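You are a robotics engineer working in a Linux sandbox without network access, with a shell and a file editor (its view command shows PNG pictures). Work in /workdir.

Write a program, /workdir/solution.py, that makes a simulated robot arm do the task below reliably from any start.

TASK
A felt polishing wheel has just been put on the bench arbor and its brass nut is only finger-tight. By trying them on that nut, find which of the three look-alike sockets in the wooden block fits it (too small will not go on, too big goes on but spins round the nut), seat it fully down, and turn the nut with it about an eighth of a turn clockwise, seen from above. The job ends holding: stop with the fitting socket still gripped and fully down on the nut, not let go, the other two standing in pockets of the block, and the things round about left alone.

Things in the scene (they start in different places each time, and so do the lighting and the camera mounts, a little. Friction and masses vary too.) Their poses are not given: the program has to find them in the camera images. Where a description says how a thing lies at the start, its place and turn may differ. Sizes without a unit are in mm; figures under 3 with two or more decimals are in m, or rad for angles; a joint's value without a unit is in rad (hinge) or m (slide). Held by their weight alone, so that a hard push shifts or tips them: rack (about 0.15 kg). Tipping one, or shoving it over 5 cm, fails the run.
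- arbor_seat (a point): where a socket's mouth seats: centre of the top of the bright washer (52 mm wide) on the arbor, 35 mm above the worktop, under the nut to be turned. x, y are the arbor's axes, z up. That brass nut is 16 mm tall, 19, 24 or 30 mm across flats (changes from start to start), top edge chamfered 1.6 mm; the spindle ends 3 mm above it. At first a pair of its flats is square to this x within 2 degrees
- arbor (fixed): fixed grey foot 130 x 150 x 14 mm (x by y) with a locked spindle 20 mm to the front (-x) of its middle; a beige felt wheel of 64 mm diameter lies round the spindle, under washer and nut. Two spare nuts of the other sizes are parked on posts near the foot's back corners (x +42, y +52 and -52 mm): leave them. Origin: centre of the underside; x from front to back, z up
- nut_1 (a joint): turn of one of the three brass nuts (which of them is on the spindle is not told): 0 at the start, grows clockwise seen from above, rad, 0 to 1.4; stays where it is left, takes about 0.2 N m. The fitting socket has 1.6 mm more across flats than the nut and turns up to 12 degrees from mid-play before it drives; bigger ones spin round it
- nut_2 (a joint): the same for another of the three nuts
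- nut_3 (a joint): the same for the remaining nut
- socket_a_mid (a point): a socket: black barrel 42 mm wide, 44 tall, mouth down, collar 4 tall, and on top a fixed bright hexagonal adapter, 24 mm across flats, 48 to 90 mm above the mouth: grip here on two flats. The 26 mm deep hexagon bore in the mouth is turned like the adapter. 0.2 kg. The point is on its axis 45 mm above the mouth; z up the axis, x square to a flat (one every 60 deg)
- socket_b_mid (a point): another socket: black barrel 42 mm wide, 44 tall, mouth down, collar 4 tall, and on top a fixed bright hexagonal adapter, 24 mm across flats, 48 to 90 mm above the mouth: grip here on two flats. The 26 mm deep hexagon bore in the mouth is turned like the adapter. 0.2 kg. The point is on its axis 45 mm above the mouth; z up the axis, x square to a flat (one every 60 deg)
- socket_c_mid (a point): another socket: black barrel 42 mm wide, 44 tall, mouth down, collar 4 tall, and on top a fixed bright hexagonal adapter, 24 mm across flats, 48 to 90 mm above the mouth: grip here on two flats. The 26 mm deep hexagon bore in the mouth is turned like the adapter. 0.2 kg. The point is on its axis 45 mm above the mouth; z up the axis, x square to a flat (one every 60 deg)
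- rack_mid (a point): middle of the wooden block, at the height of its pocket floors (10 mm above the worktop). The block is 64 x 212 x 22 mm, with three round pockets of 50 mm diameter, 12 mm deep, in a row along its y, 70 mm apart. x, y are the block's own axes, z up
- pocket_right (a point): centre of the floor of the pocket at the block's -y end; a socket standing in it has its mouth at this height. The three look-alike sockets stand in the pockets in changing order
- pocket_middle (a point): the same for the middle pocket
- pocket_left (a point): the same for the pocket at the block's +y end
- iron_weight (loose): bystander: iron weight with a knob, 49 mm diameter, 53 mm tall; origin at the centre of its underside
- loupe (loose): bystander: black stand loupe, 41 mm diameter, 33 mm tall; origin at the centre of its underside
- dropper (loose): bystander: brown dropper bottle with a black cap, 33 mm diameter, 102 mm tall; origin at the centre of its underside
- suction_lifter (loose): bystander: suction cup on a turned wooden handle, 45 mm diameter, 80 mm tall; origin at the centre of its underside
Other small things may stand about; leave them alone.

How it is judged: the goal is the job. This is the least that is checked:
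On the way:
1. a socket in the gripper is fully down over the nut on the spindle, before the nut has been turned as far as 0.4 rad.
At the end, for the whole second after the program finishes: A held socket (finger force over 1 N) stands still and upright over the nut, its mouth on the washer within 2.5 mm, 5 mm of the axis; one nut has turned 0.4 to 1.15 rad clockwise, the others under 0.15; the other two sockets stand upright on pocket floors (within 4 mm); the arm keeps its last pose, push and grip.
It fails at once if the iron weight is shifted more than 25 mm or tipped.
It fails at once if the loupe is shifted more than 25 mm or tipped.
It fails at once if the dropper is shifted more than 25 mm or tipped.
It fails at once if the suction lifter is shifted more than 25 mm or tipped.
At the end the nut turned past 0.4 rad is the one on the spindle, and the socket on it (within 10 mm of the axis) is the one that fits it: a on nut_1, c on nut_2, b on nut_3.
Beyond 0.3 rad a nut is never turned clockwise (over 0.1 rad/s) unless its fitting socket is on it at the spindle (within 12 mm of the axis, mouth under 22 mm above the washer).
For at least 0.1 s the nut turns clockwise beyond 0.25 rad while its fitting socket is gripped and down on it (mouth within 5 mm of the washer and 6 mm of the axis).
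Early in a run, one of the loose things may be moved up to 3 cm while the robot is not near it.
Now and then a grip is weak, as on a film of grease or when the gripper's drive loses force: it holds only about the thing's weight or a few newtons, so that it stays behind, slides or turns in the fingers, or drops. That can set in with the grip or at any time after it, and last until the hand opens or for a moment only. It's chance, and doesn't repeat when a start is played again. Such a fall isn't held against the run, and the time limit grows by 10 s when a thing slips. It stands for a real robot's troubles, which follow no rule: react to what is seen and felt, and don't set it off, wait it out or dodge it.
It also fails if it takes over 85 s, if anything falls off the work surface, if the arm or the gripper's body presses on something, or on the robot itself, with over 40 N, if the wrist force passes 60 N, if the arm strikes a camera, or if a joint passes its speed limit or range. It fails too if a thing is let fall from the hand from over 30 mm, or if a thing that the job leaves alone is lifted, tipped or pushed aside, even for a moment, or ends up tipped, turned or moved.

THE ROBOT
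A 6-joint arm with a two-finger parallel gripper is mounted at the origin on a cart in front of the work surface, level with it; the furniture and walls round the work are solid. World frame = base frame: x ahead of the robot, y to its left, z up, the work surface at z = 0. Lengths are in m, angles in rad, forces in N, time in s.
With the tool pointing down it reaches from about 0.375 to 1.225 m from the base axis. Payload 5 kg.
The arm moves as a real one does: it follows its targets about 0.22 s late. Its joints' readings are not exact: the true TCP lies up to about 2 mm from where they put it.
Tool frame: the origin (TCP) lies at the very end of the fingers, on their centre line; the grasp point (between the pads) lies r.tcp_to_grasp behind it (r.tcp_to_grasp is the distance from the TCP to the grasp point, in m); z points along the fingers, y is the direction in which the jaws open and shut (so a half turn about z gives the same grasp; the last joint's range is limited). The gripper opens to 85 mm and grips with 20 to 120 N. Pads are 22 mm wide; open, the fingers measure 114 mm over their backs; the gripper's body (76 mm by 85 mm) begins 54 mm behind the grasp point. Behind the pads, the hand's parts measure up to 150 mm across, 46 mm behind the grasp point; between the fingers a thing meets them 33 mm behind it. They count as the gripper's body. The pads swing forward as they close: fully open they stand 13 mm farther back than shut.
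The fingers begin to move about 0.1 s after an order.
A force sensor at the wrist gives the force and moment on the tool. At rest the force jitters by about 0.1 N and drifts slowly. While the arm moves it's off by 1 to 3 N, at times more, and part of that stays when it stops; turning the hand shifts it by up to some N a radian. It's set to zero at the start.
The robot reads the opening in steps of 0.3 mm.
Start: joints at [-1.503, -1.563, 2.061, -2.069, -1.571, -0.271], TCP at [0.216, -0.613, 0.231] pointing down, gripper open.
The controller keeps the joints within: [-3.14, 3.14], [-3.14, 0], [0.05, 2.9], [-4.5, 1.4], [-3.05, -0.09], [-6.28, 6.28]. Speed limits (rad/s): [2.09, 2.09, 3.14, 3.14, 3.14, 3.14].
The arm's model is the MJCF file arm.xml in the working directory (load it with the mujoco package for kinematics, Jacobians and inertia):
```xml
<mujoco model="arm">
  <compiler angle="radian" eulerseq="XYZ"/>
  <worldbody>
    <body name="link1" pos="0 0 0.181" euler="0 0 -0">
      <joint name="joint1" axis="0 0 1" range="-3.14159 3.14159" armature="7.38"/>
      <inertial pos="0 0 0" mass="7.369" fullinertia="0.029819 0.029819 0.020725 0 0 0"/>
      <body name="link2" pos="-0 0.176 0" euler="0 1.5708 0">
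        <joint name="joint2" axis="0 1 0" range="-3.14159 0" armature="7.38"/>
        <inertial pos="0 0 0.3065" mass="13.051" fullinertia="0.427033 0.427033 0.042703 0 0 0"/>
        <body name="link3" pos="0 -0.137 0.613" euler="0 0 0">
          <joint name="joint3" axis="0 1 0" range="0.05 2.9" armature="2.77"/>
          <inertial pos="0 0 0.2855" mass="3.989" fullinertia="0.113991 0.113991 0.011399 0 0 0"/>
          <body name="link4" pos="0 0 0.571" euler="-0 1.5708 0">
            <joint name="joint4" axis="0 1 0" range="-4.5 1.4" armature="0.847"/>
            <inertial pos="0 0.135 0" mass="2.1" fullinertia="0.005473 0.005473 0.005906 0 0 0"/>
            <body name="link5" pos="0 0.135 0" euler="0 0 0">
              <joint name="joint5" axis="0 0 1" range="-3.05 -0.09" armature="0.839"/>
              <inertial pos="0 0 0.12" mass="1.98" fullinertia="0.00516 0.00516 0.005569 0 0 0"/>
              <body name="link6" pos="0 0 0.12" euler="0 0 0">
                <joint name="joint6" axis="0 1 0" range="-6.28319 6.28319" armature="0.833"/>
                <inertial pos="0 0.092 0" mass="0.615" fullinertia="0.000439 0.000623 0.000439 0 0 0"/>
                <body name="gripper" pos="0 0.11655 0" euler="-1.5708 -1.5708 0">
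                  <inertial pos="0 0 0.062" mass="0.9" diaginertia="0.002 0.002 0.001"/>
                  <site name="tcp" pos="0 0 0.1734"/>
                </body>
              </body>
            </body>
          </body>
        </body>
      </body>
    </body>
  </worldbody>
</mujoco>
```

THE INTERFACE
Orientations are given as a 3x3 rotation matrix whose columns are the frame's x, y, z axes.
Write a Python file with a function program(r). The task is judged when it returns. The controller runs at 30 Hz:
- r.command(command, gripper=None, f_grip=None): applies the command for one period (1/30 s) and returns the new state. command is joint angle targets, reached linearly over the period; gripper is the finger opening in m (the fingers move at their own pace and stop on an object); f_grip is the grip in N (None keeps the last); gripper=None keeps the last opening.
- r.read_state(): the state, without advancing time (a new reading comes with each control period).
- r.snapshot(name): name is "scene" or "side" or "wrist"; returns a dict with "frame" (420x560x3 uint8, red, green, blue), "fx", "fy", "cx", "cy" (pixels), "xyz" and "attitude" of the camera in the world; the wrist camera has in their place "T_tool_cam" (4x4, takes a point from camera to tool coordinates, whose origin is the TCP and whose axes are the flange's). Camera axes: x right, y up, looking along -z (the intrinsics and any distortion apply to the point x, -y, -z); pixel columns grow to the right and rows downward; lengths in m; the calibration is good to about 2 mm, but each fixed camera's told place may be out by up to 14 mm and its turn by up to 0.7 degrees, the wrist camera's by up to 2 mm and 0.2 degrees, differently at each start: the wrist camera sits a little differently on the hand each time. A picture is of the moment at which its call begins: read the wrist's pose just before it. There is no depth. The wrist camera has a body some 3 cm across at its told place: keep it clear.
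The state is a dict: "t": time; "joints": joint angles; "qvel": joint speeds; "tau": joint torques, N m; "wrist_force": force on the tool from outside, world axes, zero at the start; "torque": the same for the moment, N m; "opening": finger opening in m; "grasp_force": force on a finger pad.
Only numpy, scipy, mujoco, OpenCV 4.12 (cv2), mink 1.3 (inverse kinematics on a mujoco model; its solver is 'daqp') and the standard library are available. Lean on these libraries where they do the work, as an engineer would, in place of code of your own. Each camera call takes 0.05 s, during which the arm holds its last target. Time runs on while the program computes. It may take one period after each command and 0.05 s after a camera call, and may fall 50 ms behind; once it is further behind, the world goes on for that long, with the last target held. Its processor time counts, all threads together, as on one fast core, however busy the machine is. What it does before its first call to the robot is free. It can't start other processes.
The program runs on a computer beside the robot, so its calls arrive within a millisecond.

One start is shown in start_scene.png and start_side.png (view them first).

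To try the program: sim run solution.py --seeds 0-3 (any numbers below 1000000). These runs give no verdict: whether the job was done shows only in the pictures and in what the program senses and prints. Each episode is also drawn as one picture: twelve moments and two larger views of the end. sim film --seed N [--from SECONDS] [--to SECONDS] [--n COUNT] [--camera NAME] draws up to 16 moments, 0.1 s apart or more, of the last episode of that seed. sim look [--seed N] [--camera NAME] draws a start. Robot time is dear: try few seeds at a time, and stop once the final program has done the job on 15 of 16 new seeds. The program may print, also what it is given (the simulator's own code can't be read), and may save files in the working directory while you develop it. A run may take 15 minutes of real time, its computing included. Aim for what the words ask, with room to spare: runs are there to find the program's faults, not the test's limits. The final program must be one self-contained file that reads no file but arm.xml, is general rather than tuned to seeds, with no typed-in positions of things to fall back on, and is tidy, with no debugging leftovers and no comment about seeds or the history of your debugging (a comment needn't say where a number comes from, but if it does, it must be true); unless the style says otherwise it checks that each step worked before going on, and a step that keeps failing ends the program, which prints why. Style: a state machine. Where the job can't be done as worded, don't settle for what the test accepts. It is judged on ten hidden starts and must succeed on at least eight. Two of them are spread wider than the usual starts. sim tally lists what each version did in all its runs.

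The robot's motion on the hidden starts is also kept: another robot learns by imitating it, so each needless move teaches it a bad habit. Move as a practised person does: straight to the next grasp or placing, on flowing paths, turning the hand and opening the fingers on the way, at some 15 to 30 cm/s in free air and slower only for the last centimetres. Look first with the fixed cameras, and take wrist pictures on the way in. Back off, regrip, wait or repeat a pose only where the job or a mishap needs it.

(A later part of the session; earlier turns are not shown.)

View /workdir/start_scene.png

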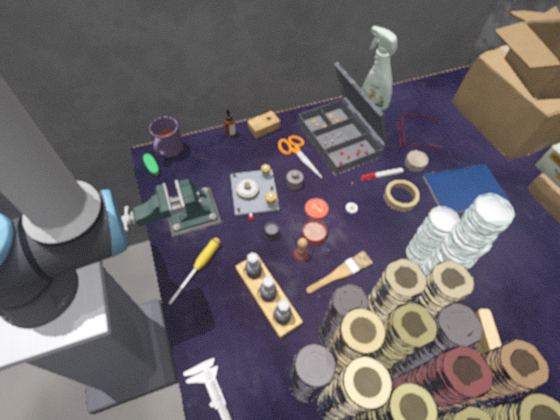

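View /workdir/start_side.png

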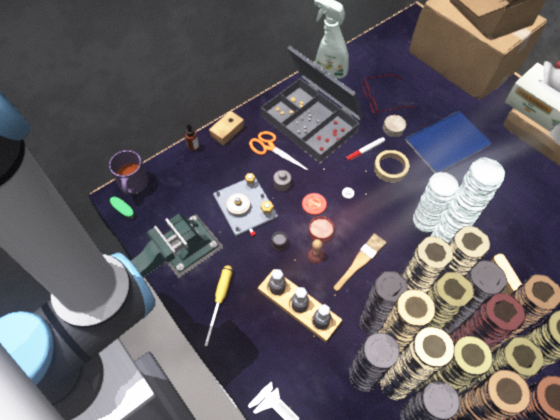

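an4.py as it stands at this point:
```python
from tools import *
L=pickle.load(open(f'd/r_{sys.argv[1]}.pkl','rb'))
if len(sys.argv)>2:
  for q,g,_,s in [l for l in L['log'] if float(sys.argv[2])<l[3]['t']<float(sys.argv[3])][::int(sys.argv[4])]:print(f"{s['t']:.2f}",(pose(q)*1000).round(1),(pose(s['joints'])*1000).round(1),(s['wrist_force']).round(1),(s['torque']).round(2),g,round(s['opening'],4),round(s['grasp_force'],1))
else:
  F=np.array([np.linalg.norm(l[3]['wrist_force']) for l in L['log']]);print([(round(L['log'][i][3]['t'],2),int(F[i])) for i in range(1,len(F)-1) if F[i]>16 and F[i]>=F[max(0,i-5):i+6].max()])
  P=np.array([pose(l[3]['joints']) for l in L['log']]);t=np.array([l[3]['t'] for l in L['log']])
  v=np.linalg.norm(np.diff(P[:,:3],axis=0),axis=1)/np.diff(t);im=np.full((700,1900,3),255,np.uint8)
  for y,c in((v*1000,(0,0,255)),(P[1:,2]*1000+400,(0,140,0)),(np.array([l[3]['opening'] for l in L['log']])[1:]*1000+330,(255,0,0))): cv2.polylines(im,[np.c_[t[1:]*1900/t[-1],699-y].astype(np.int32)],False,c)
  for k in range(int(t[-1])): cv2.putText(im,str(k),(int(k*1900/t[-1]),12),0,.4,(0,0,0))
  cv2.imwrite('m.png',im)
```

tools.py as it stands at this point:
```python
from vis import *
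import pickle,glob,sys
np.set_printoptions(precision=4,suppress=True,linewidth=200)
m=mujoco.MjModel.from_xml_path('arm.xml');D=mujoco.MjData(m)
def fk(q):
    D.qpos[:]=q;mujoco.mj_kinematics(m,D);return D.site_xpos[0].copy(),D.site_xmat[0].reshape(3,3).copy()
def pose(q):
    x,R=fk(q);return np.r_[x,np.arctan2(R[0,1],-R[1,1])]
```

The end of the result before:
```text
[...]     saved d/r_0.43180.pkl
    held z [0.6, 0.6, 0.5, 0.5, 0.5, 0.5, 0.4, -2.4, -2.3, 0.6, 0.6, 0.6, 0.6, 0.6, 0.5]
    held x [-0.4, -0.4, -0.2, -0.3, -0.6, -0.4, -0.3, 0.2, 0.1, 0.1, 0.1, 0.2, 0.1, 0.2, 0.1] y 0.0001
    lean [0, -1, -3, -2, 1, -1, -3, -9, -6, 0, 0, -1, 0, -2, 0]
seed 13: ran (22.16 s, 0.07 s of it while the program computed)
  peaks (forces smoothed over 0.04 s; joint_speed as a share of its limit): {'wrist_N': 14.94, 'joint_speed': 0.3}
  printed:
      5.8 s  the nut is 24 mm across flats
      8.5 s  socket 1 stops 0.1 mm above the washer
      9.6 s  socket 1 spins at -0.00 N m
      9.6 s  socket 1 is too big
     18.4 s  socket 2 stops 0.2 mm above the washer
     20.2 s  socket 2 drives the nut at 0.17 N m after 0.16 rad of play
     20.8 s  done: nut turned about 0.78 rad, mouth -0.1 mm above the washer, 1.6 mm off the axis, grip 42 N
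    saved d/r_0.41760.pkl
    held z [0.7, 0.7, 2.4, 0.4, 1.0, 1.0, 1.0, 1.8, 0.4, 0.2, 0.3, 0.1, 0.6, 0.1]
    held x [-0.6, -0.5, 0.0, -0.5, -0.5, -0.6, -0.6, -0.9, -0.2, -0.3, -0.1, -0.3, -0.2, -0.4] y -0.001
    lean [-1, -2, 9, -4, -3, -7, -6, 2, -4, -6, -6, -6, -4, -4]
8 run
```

```bash
cd /workdir; echo 8; python an4.py 0.40671 8.2 11 3; echo 6;  python an4.py 0.43659 8. 11 5; echo 11; python an4.py 0.40282 6.6 12.6 3; echo 12; python an4.py 0.43180 8 11 3
python -c "
import pickle,cv2,numpy as np
g=lambda f,i:pickle.load(open(f'd/r_{f}.pkl','rb'))['pics'][i][2]['frame'][...,::-1]
cv2.imwrite('m.png',np.vstack([np.hstack([g('0.40862',6),g('0.40282',6),g('0.40282',7),g('0.40282',8)]),np.hstack([g('0.40282',-1),g('0.43180',10),g('0.43180',11),g('0.41760',6)])]))"
```

View /workdir/m.png

```text
8
8.23 [ 575.1  255.9   89.8 1737.3] [ 574.9  255.7   92.1 1737.2] [ 6.7  6.8 -1.1] [-0.95  0.38  0.07] 0.0 0.0234 39.4
8.33 [ 575.1  255.9   88.6 1737.3] [ 574.9  255.7   90.9 1737.2] [ 7.2  6.9 -1. ] [-0.97  0.38  0.07] 0.0 0.0234 39.4
8.43 [ 575.1  255.9   87.4 1737.3] [ 574.9  255.7   89.7 1737.2] [ 7.1  7.2 -1.3] [-0.98  0.38  0.07] 0.0 0.0234 39.4
8.53 [ 575.1  255.8   86.2 1737.3] [ 574.9  255.6   88.5 1737.2] [ 6.5  7.2 -1.2] [-0.98  0.38  0.08] 0.0 0.0234 39.4
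8.68 [ 575.1  255.8   88.5 1735.1] [ 575.4  255.5   88.2 1737.1] [-0.8  1.7 18.8] [-2.4   2.92  0.1 ] 0.0 0.0234 42.0
8.78 [ 575.   255.7   88.7 1715.1] [ 575.3  255.5   88.3 1735.8] [5.2 4.  6.7] [-1.83  0.92  0.13] 0.0 0.0234 40.4
8.88 [ 575.   255.7   88.8 1675.1] [ 575.1  255.5   88.4 1726.6] [8.1 5.9 0.4] [-1.42  0.2   0.09] 0.0 0.0234 39.7
8.98 [ 574.9  255.7   88.8 1617.3] [ 574.9  255.5   88.4 1703.7] [ 8.  6. -1.] [-1.33  0.35  0.11] 0.0 0.0234 39.6
9.08 [ 574.9  255.6   88.8 1557.3] [ 574.8  255.4   88.5 1665. ] [ 8.2  4.1 -1.4] [-1.8   0.08  0.11] 0.0 0.0234 39.3
9.18 [ 574.9  255.6   88.8 1497.3] [ 574.8  255.2   88.5 1615.3] [ 8.4  2.7 -2.3] [-2.16 -0.    0.28] 0.0 0.0234 39.3
9.28 [ 575.   255.5   88.8 1437.3] [ 574.8  255.2   88.5 1560.1] [ 8.9  4.2 -2.4] [-2.   -0.14  0.24] 0.0 0.0234 39.3
9.38 [ 575.   255.5   88.7 1377.3] [ 574.8  255.2   88.5 1502.1] [10.   3.4 -1.9] [-1.87 -0.15  0.23] 0.0 0.0234 39.3
9.48 [ 575.   255.4   88.6 1317.3] [ 574.8  255.2   88.5 1443.1] [ 8.7  4.  -2.4] [-1.75 -0.09  0.22] 0.0 0.0234 39.3
9.58 [ 575.   255.4   88.5 1257.3] [ 574.8  255.1   88.5 1383.5] [ 9.1  3.5 -0.2] [-1.65  0.11  0.24] 0.0 0.0234 39.4
9.68 [ 575.   255.3   88.4 1197.3] [ 574.9  255.1   88.5 1323.6] [8.1 2.9 1.4] [-1.57  0.33  0.22] 0.0 0.0234 39.7
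9.78 [ 575.   255.2   88.4 1137.3] [ 574.9  255.1   88.5 1263.7] [8.5 2.8 2.8] [-1.5   0.51  0.21] 0.0 0.0234 39.9
9.88 [ 575.   255.2   88.4 1077.3] [ 574.9  255.1   88.4 1203.8] [8.3 3.  2.9] [-1.38  0.64  0.2 ] 0.0 0.0234 40.0
9.98 [ 575.   255.1   88.3 1017.3] [ 574.9  255.    88.4 1143.8] [7.9 2.3 2.8] [-1.27  0.69  0.21] 0.0 0.0234 40.0
10.08 [575.  255.   88.3 957.3] [ 575.   255.    88.4 1083.8] [7.2 3.  3.9] [-1.11  0.75  0.19] 0.0 0.0234 40.1
10.18 [575.  255.   88.3 905.1] [ 575.   254.9   88.4 1024. ] [7.4 3.  3.6] [-0.97  0.73  0.18] 0.0 0.0234 40.1
10.28 [575.  254.9  88.3 868.8] [575.  254.9  88.4 967.5] [8.5 3.5 4.6] [-0.81  0.67  0.17] 0.0 0.0234 40.0
10.38 [575.  254.9  88.3 849.1] [575.  254.9  88.4 919.8] [8.1 3.6 3.2] [-0.66  0.63  0.17] 0.0 0.0234 40.0
10.48 [575.  254.8  88.3 849.1] [575.  254.8  88.4 885.3] [8.  3.5 2.6] [-0.52  0.64  0.16] 0.0 0.0234 40.0
10.58 [575.  254.7  88.3 849.1] [575.  254.8  88.4 865.9] [8.  3.9 3.2] [-0.39  0.64  0.16] 0.0 0.0234 40.1
10.68 [575.  254.7  88.3 849.1] [575.  254.8  88.4 856.6] [8.  4.4 3.8] [-0.25  0.69  0.17] 0.0 0.0234 40.1
10.78 [575.  254.7  88.3 849.1] [575.  254.8  88.4 852.4] [8.4 4.5 3.3] [-0.14  0.7   0.15] 0.0 0.0234 40.1
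10.88 [575.  254.6  88.3 849.1] [575.  254.7  88.4 850.6] [8.  4.6 3.4] [-0.03  0.72  0.16] 0.0 0.0234 40.1
10.98 [575.  254.6  88.3 849.1] [574.9 254.7  88.4 849.8] [7.9 5.  3.6] [0.05 0.75 0.17] 0.0 0.0234 40.1
6
8.03 [ 585.   113.8   88.2 1519.2] [ 584.9  113.8   90.5 1519.2] [-5.6 -8.  -2.3] [-0.23  0.15 -0.33] 0.0 0.0234 41.3
8.20 [ 585.   113.8   86.2 1519.2] [ 584.9  113.8   88.5 1519.2] [-5.7 -8.2 -2.1] [-0.24  0.15 -0.34] 0.0 0.0234 41.3
8.42 [ 585.   113.8   88.5 1505.8] [ 585.5  113.7   88.1 1518.7] [-4.7 -7.5  2.6] [-0.19 -0.2  -0.34] 0.0 0.0234 42.1
8.58 [ 585.   113.8   88.5 1439.2] [ 585.1  113.8   88.2 1502.8] [-5.5 -7.3 -0.6] [-0.17  0.09 -0.32] 0.0 0.0234 41.5
8.75 [ 585.   113.8   88.5 1339.2] [ 585.1  113.7   88.4 1446.9] [-3.6 -9.8 -1.8] [-0.96 -0.61 -0.28] 0.0 0.0234 41.3
8.92 [ 585.   113.8   88.5 1239.2] [ 585.3  113.5   88.6 1360.9] [ -3.3 -10.9  -2.3] [-1.39 -0.77 -0.12] 0.0 0.0234 41.3
9.08 [ 585.   113.8   88.4 1139.2] [ 585.3  113.5   88.6 1264.5] [ -3.2 -10.4  -1.6] [-1.42 -0.67 -0.1 ] 0.0 0.0234 41.3
9.25 [ 585.   113.8   88.3 1039.2] [ 585.3  113.5   88.5 1165.4] [ -4.8 -11.   -0.2] [-1.43 -0.41 -0.1 ] 0.0 0.0234 41.5
9.42 [585.  113.8  88.2 939.2] [ 585.3  113.5   88.5 1065.6] [ -4.7 -10.1   0.8] [-1.43 -0.15 -0.07] 0.0 0.0234 41.7
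9.58 [585.  113.8  88.1 839.2] [585.3 113.5  88.4 965.6] [-5.8 -9.2  2.1] [-1.46  0.01 -0.05] 0.0 0.0234 41.8
9.75 [585.  113.8  88.  739.2] [585.3 113.5  88.4 865.6] [-6.6 -9.7  2.2] [-1.5   0.06 -0.06] 0.0 0.0234 41.9
9.92 [585.  113.8  88.  654. ] [585.3 113.5  88.3 766.4] [-7.2 -8.   3. ] [-1.51  0.12 -0.05] 0.0 0.0234 41.9
10.08 [585.  113.8  88.  613.2] [585.3 113.5  88.3 682.4] [-7.1 -7.8  4.3] [-1.54  0.2  -0.06] 0.0 0.0234 42.0
10.25 [585.  113.8  88.  613.2] [585.3 113.5  88.2 634.4] [-6.4 -8.5  2.8] [-1.57  0.11 -0.02] 0.0 0.0234 41.9
10.42 [585.  113.8  87.9 613.2] [585.3 113.5  88.2 618.7] [-7.2 -8.5  3. ] [-1.58  0.16 -0.05] 0.0 0.0234 41.9
10.58 [585.  113.8  87.9 613.2] [585.3 113.5  88.2 614.5] [-7.1 -8.4  3.6] [-1.56  0.24 -0.04] 0.0 0.0234 41.9
11
6.63 [ 539.7  198.1  106.9 1287.2] [ 539.4  197.2  118.1 1289. ] [ 1.6  4.8 -2.2] [ 0.02  0.   -0.01] 0.0 0.0234 40.3
6.73 [ 539.7  198.1  106.1 1287.2] [ 539.4  197.7  112.  1287.9] [ 2.7  4.4 -2.2] [ 0.02  0.01 -0.02] 0.0 0.0234 40.3
6.83 [ 539.7  198.1  104.9 1287.2] [ 539.5  198.   108.8 1287.5] [ 2.1  4.4 -1.8] [ 0.01  0.   -0.03] 0.0 0.0234 40.3
6.93 [ 539.7  198.1  103.7 1287.2] [ 539.5  198.1  106.7 1287.3] [ 2.7  3.9 -1.4] [ 0.    0.   -0.03] 0.0 0.0234 40.3
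7.03 [ 539.7  198.1  102.5 1287.2] [ 539.5  198.1  105.2 1287.2] [ 2.   4.3 -1.2] [ 0.01  0.   -0.03] 0.0 0.0234 40.3
7.13 [ 539.7  198.1  101.3 1287.2] [ 539.5  198.1  103.9 1287.2] [ 1.7  4.  -1.1] [ 0.   -0.   -0.03] 0.0 0.0234 40.3
7.23 [ 539.7  198.1  100.1 1287.2] [ 539.5  198.1  102.6 1287.2] [ 1.7  3.9 -1.4] [ 0.01  0.01 -0.02] 0.0 0.0234 40.3
7.33 [ 539.7  198.1   98.9 1287.2] [ 539.6  198.1  101.4 1287.2] [ 2.   3.  -0.7] [-0.27 -0.05 -0.02] 0.0 0.0234 40.3
7.43 [ 539.7  198.1   97.7 1287.2] [ 539.7  198.   100.3 1287.1] [1.7 0.5 1.5] [-1.05  0.04 -0.03] 0.0 0.0234 40.5
7.58 [ 539.7  198.1  100.1 1287.2] [ 539.6  197.8   99.1 1287. ] [ 2.3 -2.6 -1.5] [-2.08 -0.15 -0.02] 0.0 0.0234 40.2
7.68 [ 539.7  198.    99.3 1287.2] [ 539.5  197.7   99.3 1286.9] [ 2.5 -2.1 -1.8] [-1.87 -0.14 -0.02] 0.0 0.0234 40.1
7.78 [ 539.7  198.    98.1 1287.2] [ 539.7  197.8   99.5 1287. ] [ 1.2 -1.1  2.5] [-1.61  0.37 -0.03] 0.0 0.0234 40.6
7.93 [ 539.7  197.9   99.6 1287.2] [ 539.6  197.7   99.2 1287. ] [ 2.5 -2.1 -1.6] [-1.92 -0.16 -0.03] 0.0 0.0234 40.2
8.03 [ 539.7  197.8   99.5 1287.2] [ 539.6  197.6   99.3 1286.9] [ 2.5 -1.7 -2.5] [-1.77 -0.21 -0.01] 0.0 0.0234 40.1
8.13 [ 539.7  197.7   99.4 1287.2] [ 539.6  197.6   99.3 1287. ] [ 2.6 -1.3 -1.9] [-1.6  -0.1  -0.02] 0.0 0.0234 40.2
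8.23 [ 539.7  197.7   99.3 1287.2] [ 539.6  197.5   99.3 1287. ] [ 2.2 -0.8 -1.2] [-1.47 -0.01 -0.03] 0.0 0.0234 40.2
8.33 [ 539.8  197.7   99.2 1320.1] [ 539.6  197.5   99.3 1287.5] [ 1.9 -0.5 -0.3] [-1.33  0.14 -0.04] 0.0 0.0234 40.4
8.43 [ 539.8  198.    99.1 1361.5] [ 539.6  197.5   99.2 1300.4] [ 0.7 -0.8 -0.7] [-1.41  0.25 -0.04] 0.0 0.0234 40.3
8.53 [ 539.4  198.2   99.  1384.5] [ 539.6  197.6   99.  1327. ] [ 0.8 -1.2 -1.2] [-1.67  0.35 -0.04] 0.0 0.0234 40.3
8.63 [ 539.2  198.2   98.1 1387. ] [ 539.5  197.7   98.9 1353.7] [ 0.9 -2.1 -0.5] [-2.06  0.23 -0.05] 0.0 0.0234 40.2
8.73 [ 539.2  198.1   96.9 1387. ] [ 539.4  197.7   98.6 1370.8] [ 1.5 -2.8  0.1] [-2.34  0.01 -0.02] 0.0 0.0234 40.3
8.83 [ 539.2  198.    95.7 1387. ] [ 539.4  197.7   97.9 1379.5] [ 2.  -4.1  0.6] [-2.56 -0.08 -0.04] 0.0 0.0234 40.3
8.93 [ 539.2  197.9   94.5 1387. ] [ 539.4  197.6   96.9 1383.5] [ 2.3 -4.5  1. ] [-2.7  -0.13 -0.04] 0.0 0.0234 40.4
9.03 [ 539.2  197.8   93.3 1387. ] [ 539.4  197.5   95.9 1385.2] [ 2.  -5.1  0.9] [-2.8  -0.17 -0.04] 0.0 0.0234 40.4
9.13 [ 539.2  197.7   92.1 1387. ] [ 539.4  197.4   94.7 1386. ] [ 2.2 -4.9  0.8] [-2.76 -0.16 -0.06] 0.0 0.0234 40.4
9.23 [ 539.2  197.5   90.9 1387. ] [ 539.4  197.3   93.5 1386.4] [ 2.5 -4.3  1. ] [-2.67 -0.16 -0.05] 0.0 0.0234 40.4
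9.33 [ 539.3  197.4   89.7 1387. ] [ 539.4  197.2   92.3 1386.5] [ 2.5 -3.3  0.7] [-2.51 -0.15 -0.05] 0.0 0.0234 40.4
9.43 [ 539.3  197.3   88.5 1387. ] [ 539.4  197.1   91.1 1386.6] [ 2.2 -2.7  0.7] [-2.37 -0.15 -0.05] 0.0 0.0234 40.4
9.53 [ 539.3  197.2   87.3 1387. ] [ 539.4  197.    89.9 1386.7] [ 2.1 -2.4  0.1] [-2.22 -0.14 -0.05] 0.0 0.0234 40.4
9.63 [ 539.3  197.2   86.1 1387. ] [ 539.4  197.    88.7 1386.7] [ 2.1 -2.   0.2] [-2.08 -0.13 -0.04] 0.0 0.0234 40.4
9.73 [ 539.3  197.1   88.2 1387. ] [ 539.7  196.9   87.9 1386.8] [-11.2  -3.9  31.3] [-2.45  4.08 -0.04] 0.0 0.0234 44.1
9.88 [ 539.1  197.    88.5 1373.6] [ 539.7  196.8   88.1 1386.3] [-4.5 -2.7 13.8] [-2.09  1.86 -0.08] 0.0 0.0234 41.8
9.98 [ 539.1  196.9   88.7 1340.3] [ 539.4  196.8   88.2 1380.6] [ 1.5 -0.9  1.4] [-1.65  0.01 -0.03] 0.0 0.0234 40.4
10.08 [ 539.1  196.9   88.7 1287. ] [ 539.2  196.7   88.3 1362.8] [ 3.9  0.4 -1.3] [-1.31 -0.58 -0.02] 0.0 0.0234 40.1
10.18 [ 539.1  196.9   88.7 1227. ] [ 539.2  196.8   88.5 1329.1] [ 3.5  0.7 -0.9] [-0.93 -0.5  -0.02] 0.0 0.0234 40.1
10.28 [ 539.1  196.9   88.6 1167. ] [ 539.1  196.8   88.6 1282.4] [ 3.3  1.9 -0.9] [-0.54 -0.27 -0.02] 0.0 0.0234 40.2
10.38 [ 539.1  196.9   88.6 1107. ] [ 539.1  196.8   88.6 1228.6] [ 2.9  1.2 -1.6] [-0.93 -0.38  0.01] 0.0 0.0234 40.3
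10.48 [ 539.1  196.9   88.6 1047. ] [ 539.1  196.7   88.6 1171.3] [ 4.2 -0.2 -1.4] [-1.38 -0.5   0.01] 0.0 0.0234 40.3
10.58 [539.1 196.9  88.5 987. ] [ 539.2  196.6   88.6 1112.5] [ 4.5 -2.4 -1.2] [-1.82 -0.59  0.03] 0.0 0.0234 40.3
10.68 [539.1 196.8  88.5 927. ] [ 539.2  196.5   88.6 1052.9] [ 4.  -3.  -0.4] [-2.18 -0.56  0.06] 0.0 0.0234 40.6
10.78 [539.1 196.8  88.5 867. ] [539.2 196.5  88.6 993.2] [ 3.2 -3.6 -1.1] [-2.12 -0.43  0.21] 0.0 0.0234 41.2
10.88 [539.1 196.7  88.5 807. ] [539.2 196.4  88.6 933.3] [ 2.8 -3.   0.5] [-2.   -0.23  0.2 ] 0.0 0.0234 41.3
10.98 [539.2 196.6  88.4 747. ] [539.3 196.4  88.6 873.4] [ 3.4 -2.7  1.1] [-1.88 -0.05  0.21] 0.0 0.0234 41.4
11.08 [539.2 196.5  88.4 687. ] [539.3 196.4  88.5 813.4] [ 1.9 -2.7  2.4] [-1.73  0.12  0.2 ] 0.0 0.0234 41.5
11.18 [539.2 196.5  88.3 627. ] [539.3 196.3  88.5 753.4] [ 1.1 -1.7  3.1] [-1.58  0.3   0.2 ] 0.0 0.0234 41.6
11.28 [539.2 196.4  88.3 567. ] [539.3 196.3  88.5 693.5] [ 2.  -2.   4.3] [-1.43  0.48  0.19] 0.0 0.0234 41.7
11.38 [539.2 196.4  88.3 507. ] [539.3 196.3  88.5 633.5] [ 0.6 -1.4  4.9] [-1.34  0.59  0.21] 0.0 0.0234 41.7
11.48 [539.2 196.3  88.3 447. ] [539.3 196.2  88.5 573.5] [ 0.3 -1.   5.2] [-1.21  0.71  0.2 ] 0.0 0.0234 41.8
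11.58 [539.2 196.3  88.3 387. ] [539.3 196.2  88.5 513.5] [-0.  -1.2  5.1] [-1.09  0.75  0.22] 0.0 0.0234 41.9
11.68 [539.1 196.3  88.3 328.8] [539.3 196.2  88.5 453.5] [ 0.9 -1.1  4.8] [-1.04  0.74  0.21] 0.0 0.0234 41.8
11.78 [539.1 196.3  88.3 284.8] [539.3 196.2  88.4 394.7] [ 1.  -0.6  6.1] [-0.91  0.75  0.21] 0.0 0.0234 41.8
11.88 [539.1 196.2  88.3 256.9] [539.3 196.2  88.4 342. ] [ 0.5 -0.9  5.2] [-0.82  0.76  0.21] 0.0 0.0234 41.8
11.98 [539.1 196.2  88.3 251.3] [539.3 196.1  88.5 300.6] [0.9 0.  5.4] [-0.73  0.74  0.2 ] 0.0 0.0234 41.8
12.08 [539.1 196.2  88.3 251.3] [539.2 196.1  88.5 274.8] [ 0.7 -0.2  5.7] [-0.66  0.72  0.19] 0.0 0.0234 41.8
12.18 [539.1 196.2  88.3 251.3] [539.2 196.1  88.5 262. ] [ 0.7 -0.1  4.9] [-0.62  0.7   0.19] 0.0 0.0234 41.8
12.28 [539.1 196.2  88.3 251.3] [539.2 196.1  88.5 256. ] [ 0.7 -0.3  4.9] [-0.55  0.66  0.19] 0.0 0.0234 41.7
12.38 [539.1 196.2  88.3 251.3] [539.2 196.1  88.5 253.4] [ 1.  -0.1  4.7] [-0.52  0.65  0.21] 0.0 0.0234 41.7
12.48 [539.1 196.1  88.3 251.3] [539.2 196.1  88.5 252.2] [1.  0.1 4.7] [-0.48  0.63  0.19] 0.0 0.0234 41.7
12
8.01 [ 545.8  222.8  122.4 1362.7] [ 545.6  222.8  104.2 1362.6] [ 2.9 -0.4 -2.5] [ 0.05  0.14 -0.04] 0.0 0.0234 39.2
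8.11 [ 545.8  222.8  148.1 1362.7] [ 545.4  222.8  111.5 1362.6] [ 2.2 -0.1 -3.4] [ 0.01  0.13 -0.06] 0.0 0.0234 39.2
8.26 [ 545.8  221.7  166.6 1362.1] [ 546.   222.8  133.7 1362.7] [ 3.4 -0.8 -1.9] [ 0.05  0.12 -0.05] 0.0 0.0234 39.4
8.36 [ 545.6  214.6  171.1 1358.4] [ 546.2  222.3  148.8 1362.4] [ 3.   0.3 -1. ] [ 0.06  0.09 -0.05] 0.0 0.0237 13.6
8.46 [ 545.1  198.2  171.1 1349.9] [ 546.2  219.   160.2 1360.8] [ 3.   1.3 -0.8] [ 0.16  0.11 -0.05] 0.0 0.0234 46.1
8.56 [ 544.4  173.7  171.1 1337.3] [ 545.8  209.9  166.2 1356.2] [ 1.8  1.5 -0.8] [ 0.2   0.11 -0.06] 0.0 0.0234 46.1
8.66 [ 543.6  145.9  171.1 1322.8] [ 545.4  193.7  169.  1347.9] [ 2.2  0.3 -1.7] [ 0.18  0.13 -0.05] 0.0 0.0234 46.1
8.76 [ 542.8  117.9  171.1 1308.3] [ 544.9  171.7  170.2 1336.6] [ 4.   1.3 -2. ] [ 0.11  0.13 -0.06] 0.0 0.0234 46.1
8.86 [ 542.    89.9  171.1 1293.9] [ 544.4  146.5  170.7 1323.5] [ 2.8  1.2 -1.8] [ 0.04  0.09 -0.06] 0.0 0.0234 46.1
8.96 [ 541.1   61.9  171.1 1279.4] [ 543.8  119.7  171.  1309.6] [ 2.1 -2.  -1.9] [ 0.03  0.13 -0.05] 0.0 0.0234 46.1
9.06 [ 540.3   33.9  171.1 1264.9] [ 543.1   92.3  171.  1295.3] [ 4.4  1.  -0.6] [-0.    0.13 -0.07] 0.0 0.0234 46.1
9.16 [ 539.5    5.9  171.1 1250.4] [ 542.3   64.5  171.  1280.9] [ 3.4 -1.  -3.2] [ 0.03  0.13 -0.04] 0.0 0.0234 46.1
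9.26 [ 538.7  -20.7  169.3 1236.6] [ 541.6   36.7  171.  1266.4] [ 2.6 -0.1 -2.2] [ 0.02  0.12 -0.06] 0.0 0.0234 46.1
9.36 [ 538.2  -41.   162.1 1226.1] [ 540.8    9.5  170.2 1252.3] [ 2.  -0.7 -2.4] [-0.05  0.11 -0.05] 0.0 0.0234 46.1
9.46 [ 537.8  -52.   148.2 1220.4] [ 540.1  -14.8  166.8 1239.6] [ 2.7 -0.9 -0.1] [-0.11  0.14 -0.05] 0.0 0.0234 46.1
9.56 [ 537.7  -55.1  129.5 1218.8] [ 539.4  -33.3  158.6 1229.9] [ 3.8 -1.3 -0.5] [-0.18  0.13 -0.06] 0.0 0.0234 46.1
9.66 [ 537.7  -55.2  109.5 1218.7] [ 538.9  -44.8  145.5 1224. ] [ 3.3 -0.7 -0.8] [-0.14  0.13 -0.07] 0.0 0.0234 46.2
9.76 [ 537.7  -55.2   90.5 1218.7] [ 538.6  -50.7  128.8 1221. ] [ 3.4 -1.4 -1.6] [-0.05  0.12 -0.05] 0.0 0.0234 46.2
9.91 [ 537.7  -55.2   76.1 1218.7] [ 538.2  -54.   102.2 1219.3] [ 2.7 -0.8 -2.6] [ 0.02  0.13 -0.05] 0.0 0.0234 46.2
10.01 [ 537.7  -55.4   69.5 1218.7] [ 538.   -54.7   89.  1219. ] [ 2.5 -0.4 -1.6] [ 0.01  0.12 -0.05] 0.0 0.0234 46.2
10.11 [ 537.7  -55.6   68.9 1218.7] [ 537.8  -55.    79.2 1218.8] [ 2.5 -0.3 -3. ] [ 0.02  0.1  -0.06] 0.0 0.0234 46.2
10.21 [ 537.7  -55.7   69.  1218.7] [ 537.6  -55.3   73.6 1218.8] [ 2.7 -0.3 -2.3] [-0.    0.14 -0.07] 0.0 0.0234 46.2
10.31 [ 537.7  -55.7   67.8 1218.7] [ 537.6  -55.4   70.8 1218.7] [ 3.3 -0.4 -2.1] [ 0.01  0.14 -0.07] 0.0 0.0234 46.2
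10.41 [ 537.7  -55.7   66.6 1218.7] [ 537.6  -55.5   69.2 1218.7] [ 2.6 -0.1 -1.3] [ 0.03  0.13 -0.06] 0.0 0.0234 46.2
10.51 [ 537.7  -55.7   65.4 1218.7] [ 537.6  -55.6   67.9 1218.7] [ 2.4 -0.4 -1.6] [ 0.04  0.11 -0.05] 0.0 0.0234 46.2
10.61 [ 537.7  -55.7   64.2 1218.7] [ 537.6  -55.6   66.7 1218.7] [ 2.4 -0.2 -1.5] [ 0.03  0.12 -0.07] 0.0 0.0234 46.2
10.71 [ 537.7  -55.7   66.1 1218.7] [ 537.9  -55.7   65.7 1218.8] [-1.5  2.3 18. ] [ 0.72  1.38 -0.08] 0.0 0.0234 48.7
10.86 [ 537.7  -55.7   66.1 1218.7] [ 538.2  -55.9   65.9 1218.8] [ 3.5 -1.2  3.9] [-0.29 -0.19 -0.02] 0.05 0.0234 46.9
10.96 [ 537.7  -55.7   66.1 1218.7] [ 537.7  -55.7   65.8 1218.7] [ 2.1 -0.6  0.4] [ 0.05  0.11 -0.04] 0.05 0.0367 0.0
```

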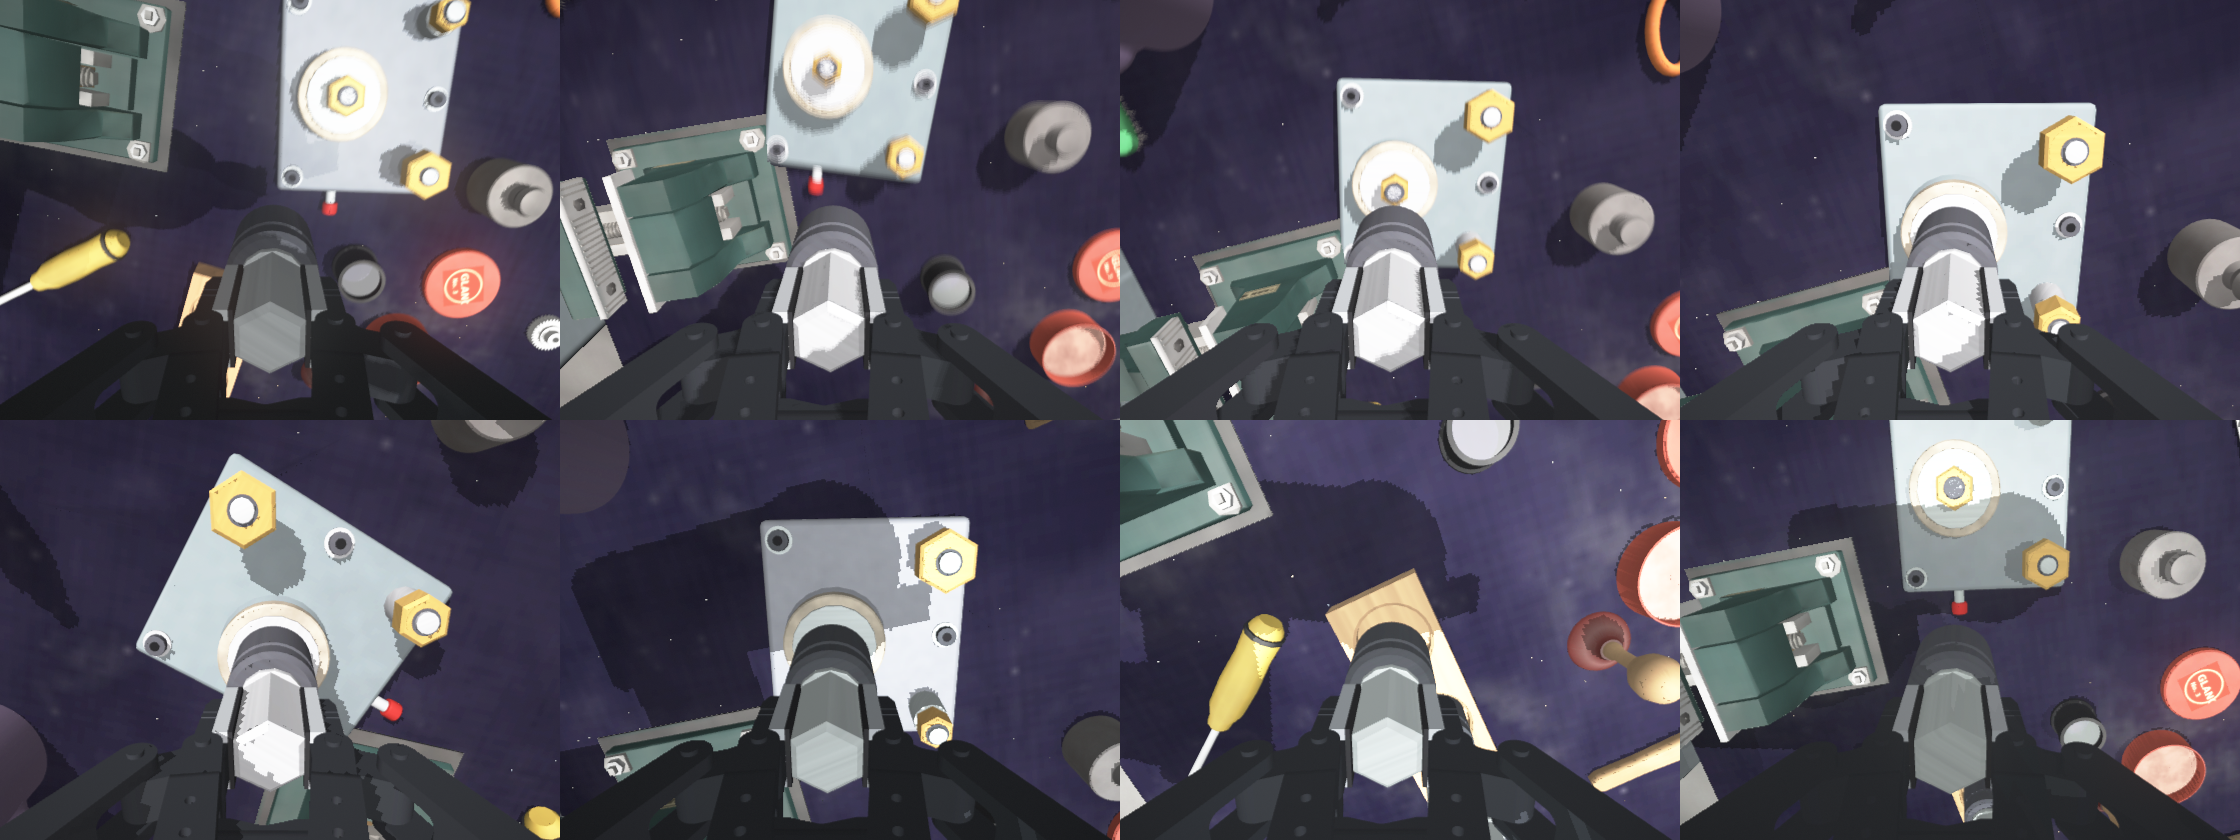

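```bash
cd /workdir; cat > an5.py <<'E'
from tools import *
for sd,f in zip(range(6,14),'0.43659 0.40090 0.40671 0.40862 0.40370 0.40282 0.43180 0.41760'.split()):
    L=pickle.load(open(f'd/r_{f}.pkl','rb'));vs=[View.fixed(p[2]) for p in L['pics'][:2]]
    ab,_=find_on_bench(vs,arbor_scores);nut=np.r_[ab[:2]+turn_z(ab[2])[:2,:2]@SPINDLE,.035,0];size=None;print(sd,'rough',nut,ab[2],_)
    held=np.array([0,0,-.0525,FLAT/2,0]);he=None
    for n,s,sh in L['pics'][4:10]:
        x,R=fk(s['joints']);A=R@POINTING_DOWN;vh=View.wrist(sh,s['opening']);v=vh.moved(x,A);held=locate_held(vh,held)
        if he is None: he=x[2]+held[2]-.01
        vel=(fk(s['joints']+s['qvel']*.01)[0]-x)*100
        if np.linalg.norm(x[:2]-nut[:2])>.1: continue
        v.block(placed(BARREL,held)@A.T+x)
        if np.linalg.norm(x[:2]-nut[:2])>.04:
            o=locate_nut(v,nut);print('   first',vel.round(2),o)
            if o: nut,size=o
        elif size:
            g=nut+[0,0,he,0];p,su=fit_outline(v,[nut_shape(size)],g,[.003,.003,1e-5,1e-3],brass_edge)
            print('   then ',vel.round(2),round(x[2]-.0525,3),((p-g)*1000).round(1),round(su,2),len(silhouette(v,[nut_shape(size)],p)[0]),round(he*1000,1))
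E
python an5.py; python an4.py 0.41760 8.3 9.8 2
```

```text
6 rough [0.5932 0.1226 0.035  0.    ] -0.1308996938995747 0.8360834
   first [0.12 0.25 0.  ] (array([ 0.5856,  0.1135,  0.035 , -0.0516]), 0.03)
   then  [ 0.02  0.06 -0.11] 0.108 [ 0.2 -0.6  0.  -0. ] 1.0 46 1.2
   then  [ 0.01 -0.   -0.  ] 0.036 [0. 0. 0. 0.] 0.0 0 1.2
   then  [-0. -0.  0.] 0.036 [0. 0. 0. 0.] 0.0 0 1.2
7 rough [0.6022 0.1736 0.035  0.    ] -0.1308996938995747 0.8285364
   first [0.04 0.27 0.01] (array([0.6088, 0.1701, 0.035 , 0.8928]), 0.03)
   then  [ 0.03  0.09 -0.11] 0.108 [ 0.4 -0.3  0.  -0. ] 1.0 54 0.8
   then  [ 0.01 -0.   -0.  ] 0.035 [0. 0. 0. 0.] 0.0 0 0.8
   then  [-0.  0. -0.] 0.036 [0. 0. 0. 0.] 0.0 0 0.8
8 rough [0.5812 0.2374 0.035  0.    ] 0.1308996938995747 0.79992473
   first [0.05 0.27 0.  ] (array([0.5747, 0.2551, 0.035 , 0.1665]), 0.03)
   then  [-0.01  0.14 -0.11] 0.108 [-0.1 -1.5 -0.   0. ] 0.73 69 0.3
   then  [ 0.01 -0.   -0.  ] 0.036 [0. 0. 0. 0.] 0.0 0 0.3
   then  [-0.  0. -0.] 0.036 [0. 0. 0. 0.] 0.0 0 0.3
9 rough [0.6052 0.1414 0.035  0.    ] 0.1308996938995747 0.85755086
   first [0.06 0.27 0.  ] None
   first [-0. -0. -0.] (array([0.6166, 0.1325, 0.035 , 0.1925]), 0.024)
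   first [ 0.01  0.17 -0.11] (array([0.6166, 0.1332, 0.035 , 0.2069]), 0.024)
   then  [ 0.01 -0.   -0.  ] 0.035 [0. 0. 0. 0.] 0.0 0 0.3
10 rough [0.5542 0.1384 0.035  0.    ] 0.1308996938995747 0.66564286
   first [-0.    0.28  0.  ] (array([0.5533, 0.1213, 0.035 , 0.0918]), 0.03)
   then  [-0.    0.04 -0.11] 0.107 [ 0.5 -0.3 -0.   0. ] 1.0 41 -0.9
   then  [ 0.01 -0.   -0.  ] 0.051 [0. 0. 0. 0.] 0.0 0 -0.9
   then  [-0. -0.  0.] 0.052 [0. 0. 0. 0.] 0.0 0 -0.9
11 rough [0.5337 0.1912 0.035  0.    ] -0.2617993877991494 0.7301933
   first [0.01 0.28 0.  ] (array([0.5399, 0.1966, 0.035 , 0.7636]), 0.019)
   then  [ 0.02  0.1  -0.11] 0.108 [-0.  -1.6 -0.   0. ] 0.81 42 -0.4
   then  [ 0.   -0.   -0.01] 0.047 [0. 0. 0. 0.] 0.0 0 -0.4
   then  [ 0.  0. -0.] 0.047 [0. 0. 0. 0.] 0.0 0 -0.4
12 rough [0.5427 0.2182 0.035  0.    ] -0.2617993877991494 0.71362895
   first [0.01 0.28 0.  ] (array([0.5457, 0.2227, 0.035 , 0.8391]), 0.024)
   then  [ 0.01  0.11 -0.11] 0.108 [ 0.2 -0.5 -0.  -0. ] 1.0 51 1.1
   then  [ 0.01 -0.   -0.01] 0.05 [0. 0. 0. 0.] 0.0 0 1.1
   then  [-0.  0. -0.] 0.05 [0. 0. 0. 0.] 0.0 0 1.1
13 rough [0.5722 0.1886 0.035  0.    ] -0.1308996938995747 0.86933005
   first [0.03 0.27 0.01] (array([0.5807, 0.194 , 0.035 , 0.8706]), 0.024)
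   then  [ 0.03  0.08 -0.13] 0.104 [ 0.  -0.3 -0.   0. ] 1.0 45 1.1
   then  [ 0.   -0.   -0.01] 0.035 [0. 0. 0. 0.] 0.0 0 1.1
   then  [-0.  -0.   0.1] 0.043 [0. 0. 0. 0.] 0.0 0 1.1
8.31 [ 579.8  194.7   87.5 1394.2] [ 579.6  194.7   89.9 1394.2] [ 6.4 -1.9 -1.5] [ 0.   -0.01  0.21] 0.0 0.0234 41.2
8.38 [ 579.8  194.7   86.7 1394.2] [ 579.6  194.7   89.1 1394.2] [ 6.3 -2.  -1.6] [ 0.01 -0.01  0.21] 0.0 0.0234 41.2
8.44 [ 579.8  194.7   85.9 1394.2] [ 579.6  194.7   88.3 1394.2] [ 7.1 -2.1 -1.4] [ 0.01 -0.    0.22] 0.0 0.0234 41.2
8.51 [ 579.8  194.7   88.1 1394.2] [ 579.8  194.7   87.7 1394.2] [ 5.2 -2.2  4.8] [-0.01  0.36  0.2 ] 0.0 0.0234 42.4
8.62 [ 579.8  194.7   88.2 1387.5] [ 579.9  194.7   87.4 1394.1] [ 6.8 -2.4 -0.5] [ 0.01 -0.09  0.21] 0.0 0.0234 42.4
8.69 [ 579.8  194.7   88.2 1371.9] [ 579.7  194.7   87.5 1392.8] [ 6.5 -2.4 -1.6] [0.01 0.   0.19] 0.0 0.0234 42.1
8.76 [ 579.8  194.7   88.2 1347.5] [ 579.6  194.7   87.7 1388. ] [ 6.1 -2.8 -1.2] [-0.  -0.   0.2] 0.0 0.0234 42.1
8.82 [ 579.8  194.7   88.1 1314.2] [ 579.6  194.7   87.8 1377.7] [ 6.1 -2.4 -1.5] [0.02 0.   0.2 ] 0.0 0.0234 42.1
8.89 [ 579.8  194.7   88.1 1274.2] [ 579.6  194.7   87.9 1360.7] [ 5.3 -2.8 -1.3] [ 0.   -0.01  0.19] 0.0 0.0234 42.1
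8.96 [ 579.8  194.7   88.1 1234.2] [ 579.6  194.7   87.9 1336.4] [ 5.4 -2.7 -2. ] [-0.   -0.    0.21] 0.0 0.0234 42.1
9.03 [ 579.8  194.7   88.1 1194.2] [ 579.6  194.7   88.  1306.3] [ 6.6 -1.9 -1.8] [ 0.01 -0.01  0.21] 0.0 0.0234 42.1
9.09 [ 579.8  194.7   88.1 1154.2] [ 579.6  194.7   88.  1272.4] [ 5.5 -2.8 -1.7] [ 0.01 -0.01  0.19] 0.0 0.0234 42.1
9.16 [ 579.8  194.7   88.1 1114.2] [ 579.6  194.7   88.  1235.9] [ 5.9 -3.3 -1.6] [ 0.02 -0.    0.19] 0.0 0.0234 42.1
9.22 [ 579.8  194.7   88.  1074.2] [ 579.6  194.7   88.  1198. ] [ 5.9 -2.7 -1.8] [ 0.02 -0.    0.19] 0.0 0.0234 42.1
9.29 [ 579.8  194.7   88.  1034.2] [ 579.6  194.7   88.  1159.1] [ 5.1 -3.2 -1.8] [ 0.03 -0.01  0.2 ] 0.0 0.0234 42.1
9.36 [579.8 194.7  88.  994.2] [ 579.6  194.7   87.9 1119.8] [ 5.1 -3.3 -2. ] [ 0.03 -0.01  0.2 ] 0.0 0.0234 42.1
9.43 [579.8 194.7  88.  954.2] [ 579.6  194.7   87.9 1080.2] [ 5.1 -2.7 -1.4] [ 0.02 -0.01  0.18] 0.0 0.0234 42.1
9.49 [579.8 194.7  88.  914.2] [ 579.6  194.7   87.9 1040.4] [ 4.9 -3.1 -1.6] [ 0.01 -0.01  0.18] 0.0 0.0234 42.1
9.56 [579.8 194.7  88.  874.2] [ 579.6  194.7   87.9 1000.6] [ 5.2 -3.3 -1.5] [-0.    0.    0.18] 0.0 0.0234 42.1
9.62 [579.8 194.7  88.  854.2] [579.6 194.7  87.9 960.6] [ 5.3 -2.9 -1.2] [ 0.01 -0.01  0.19] 0.0 0.0234 42.1
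9.69 [579.8 194.7  90.4 854.2] [579.6 194.7  87.9 923.8] [ 5.1 -3.7 -1.2] [ 0.01 -0.    0.19] 0.0 0.0234 42.1
9.76 [579.8 194.7  98.3 854.2] [579.5 194.7  88.3 897.1] [ 5.  -3.3 -1.7] [-0.01  0.    0.18] 0.0 0.0234 42.1
```

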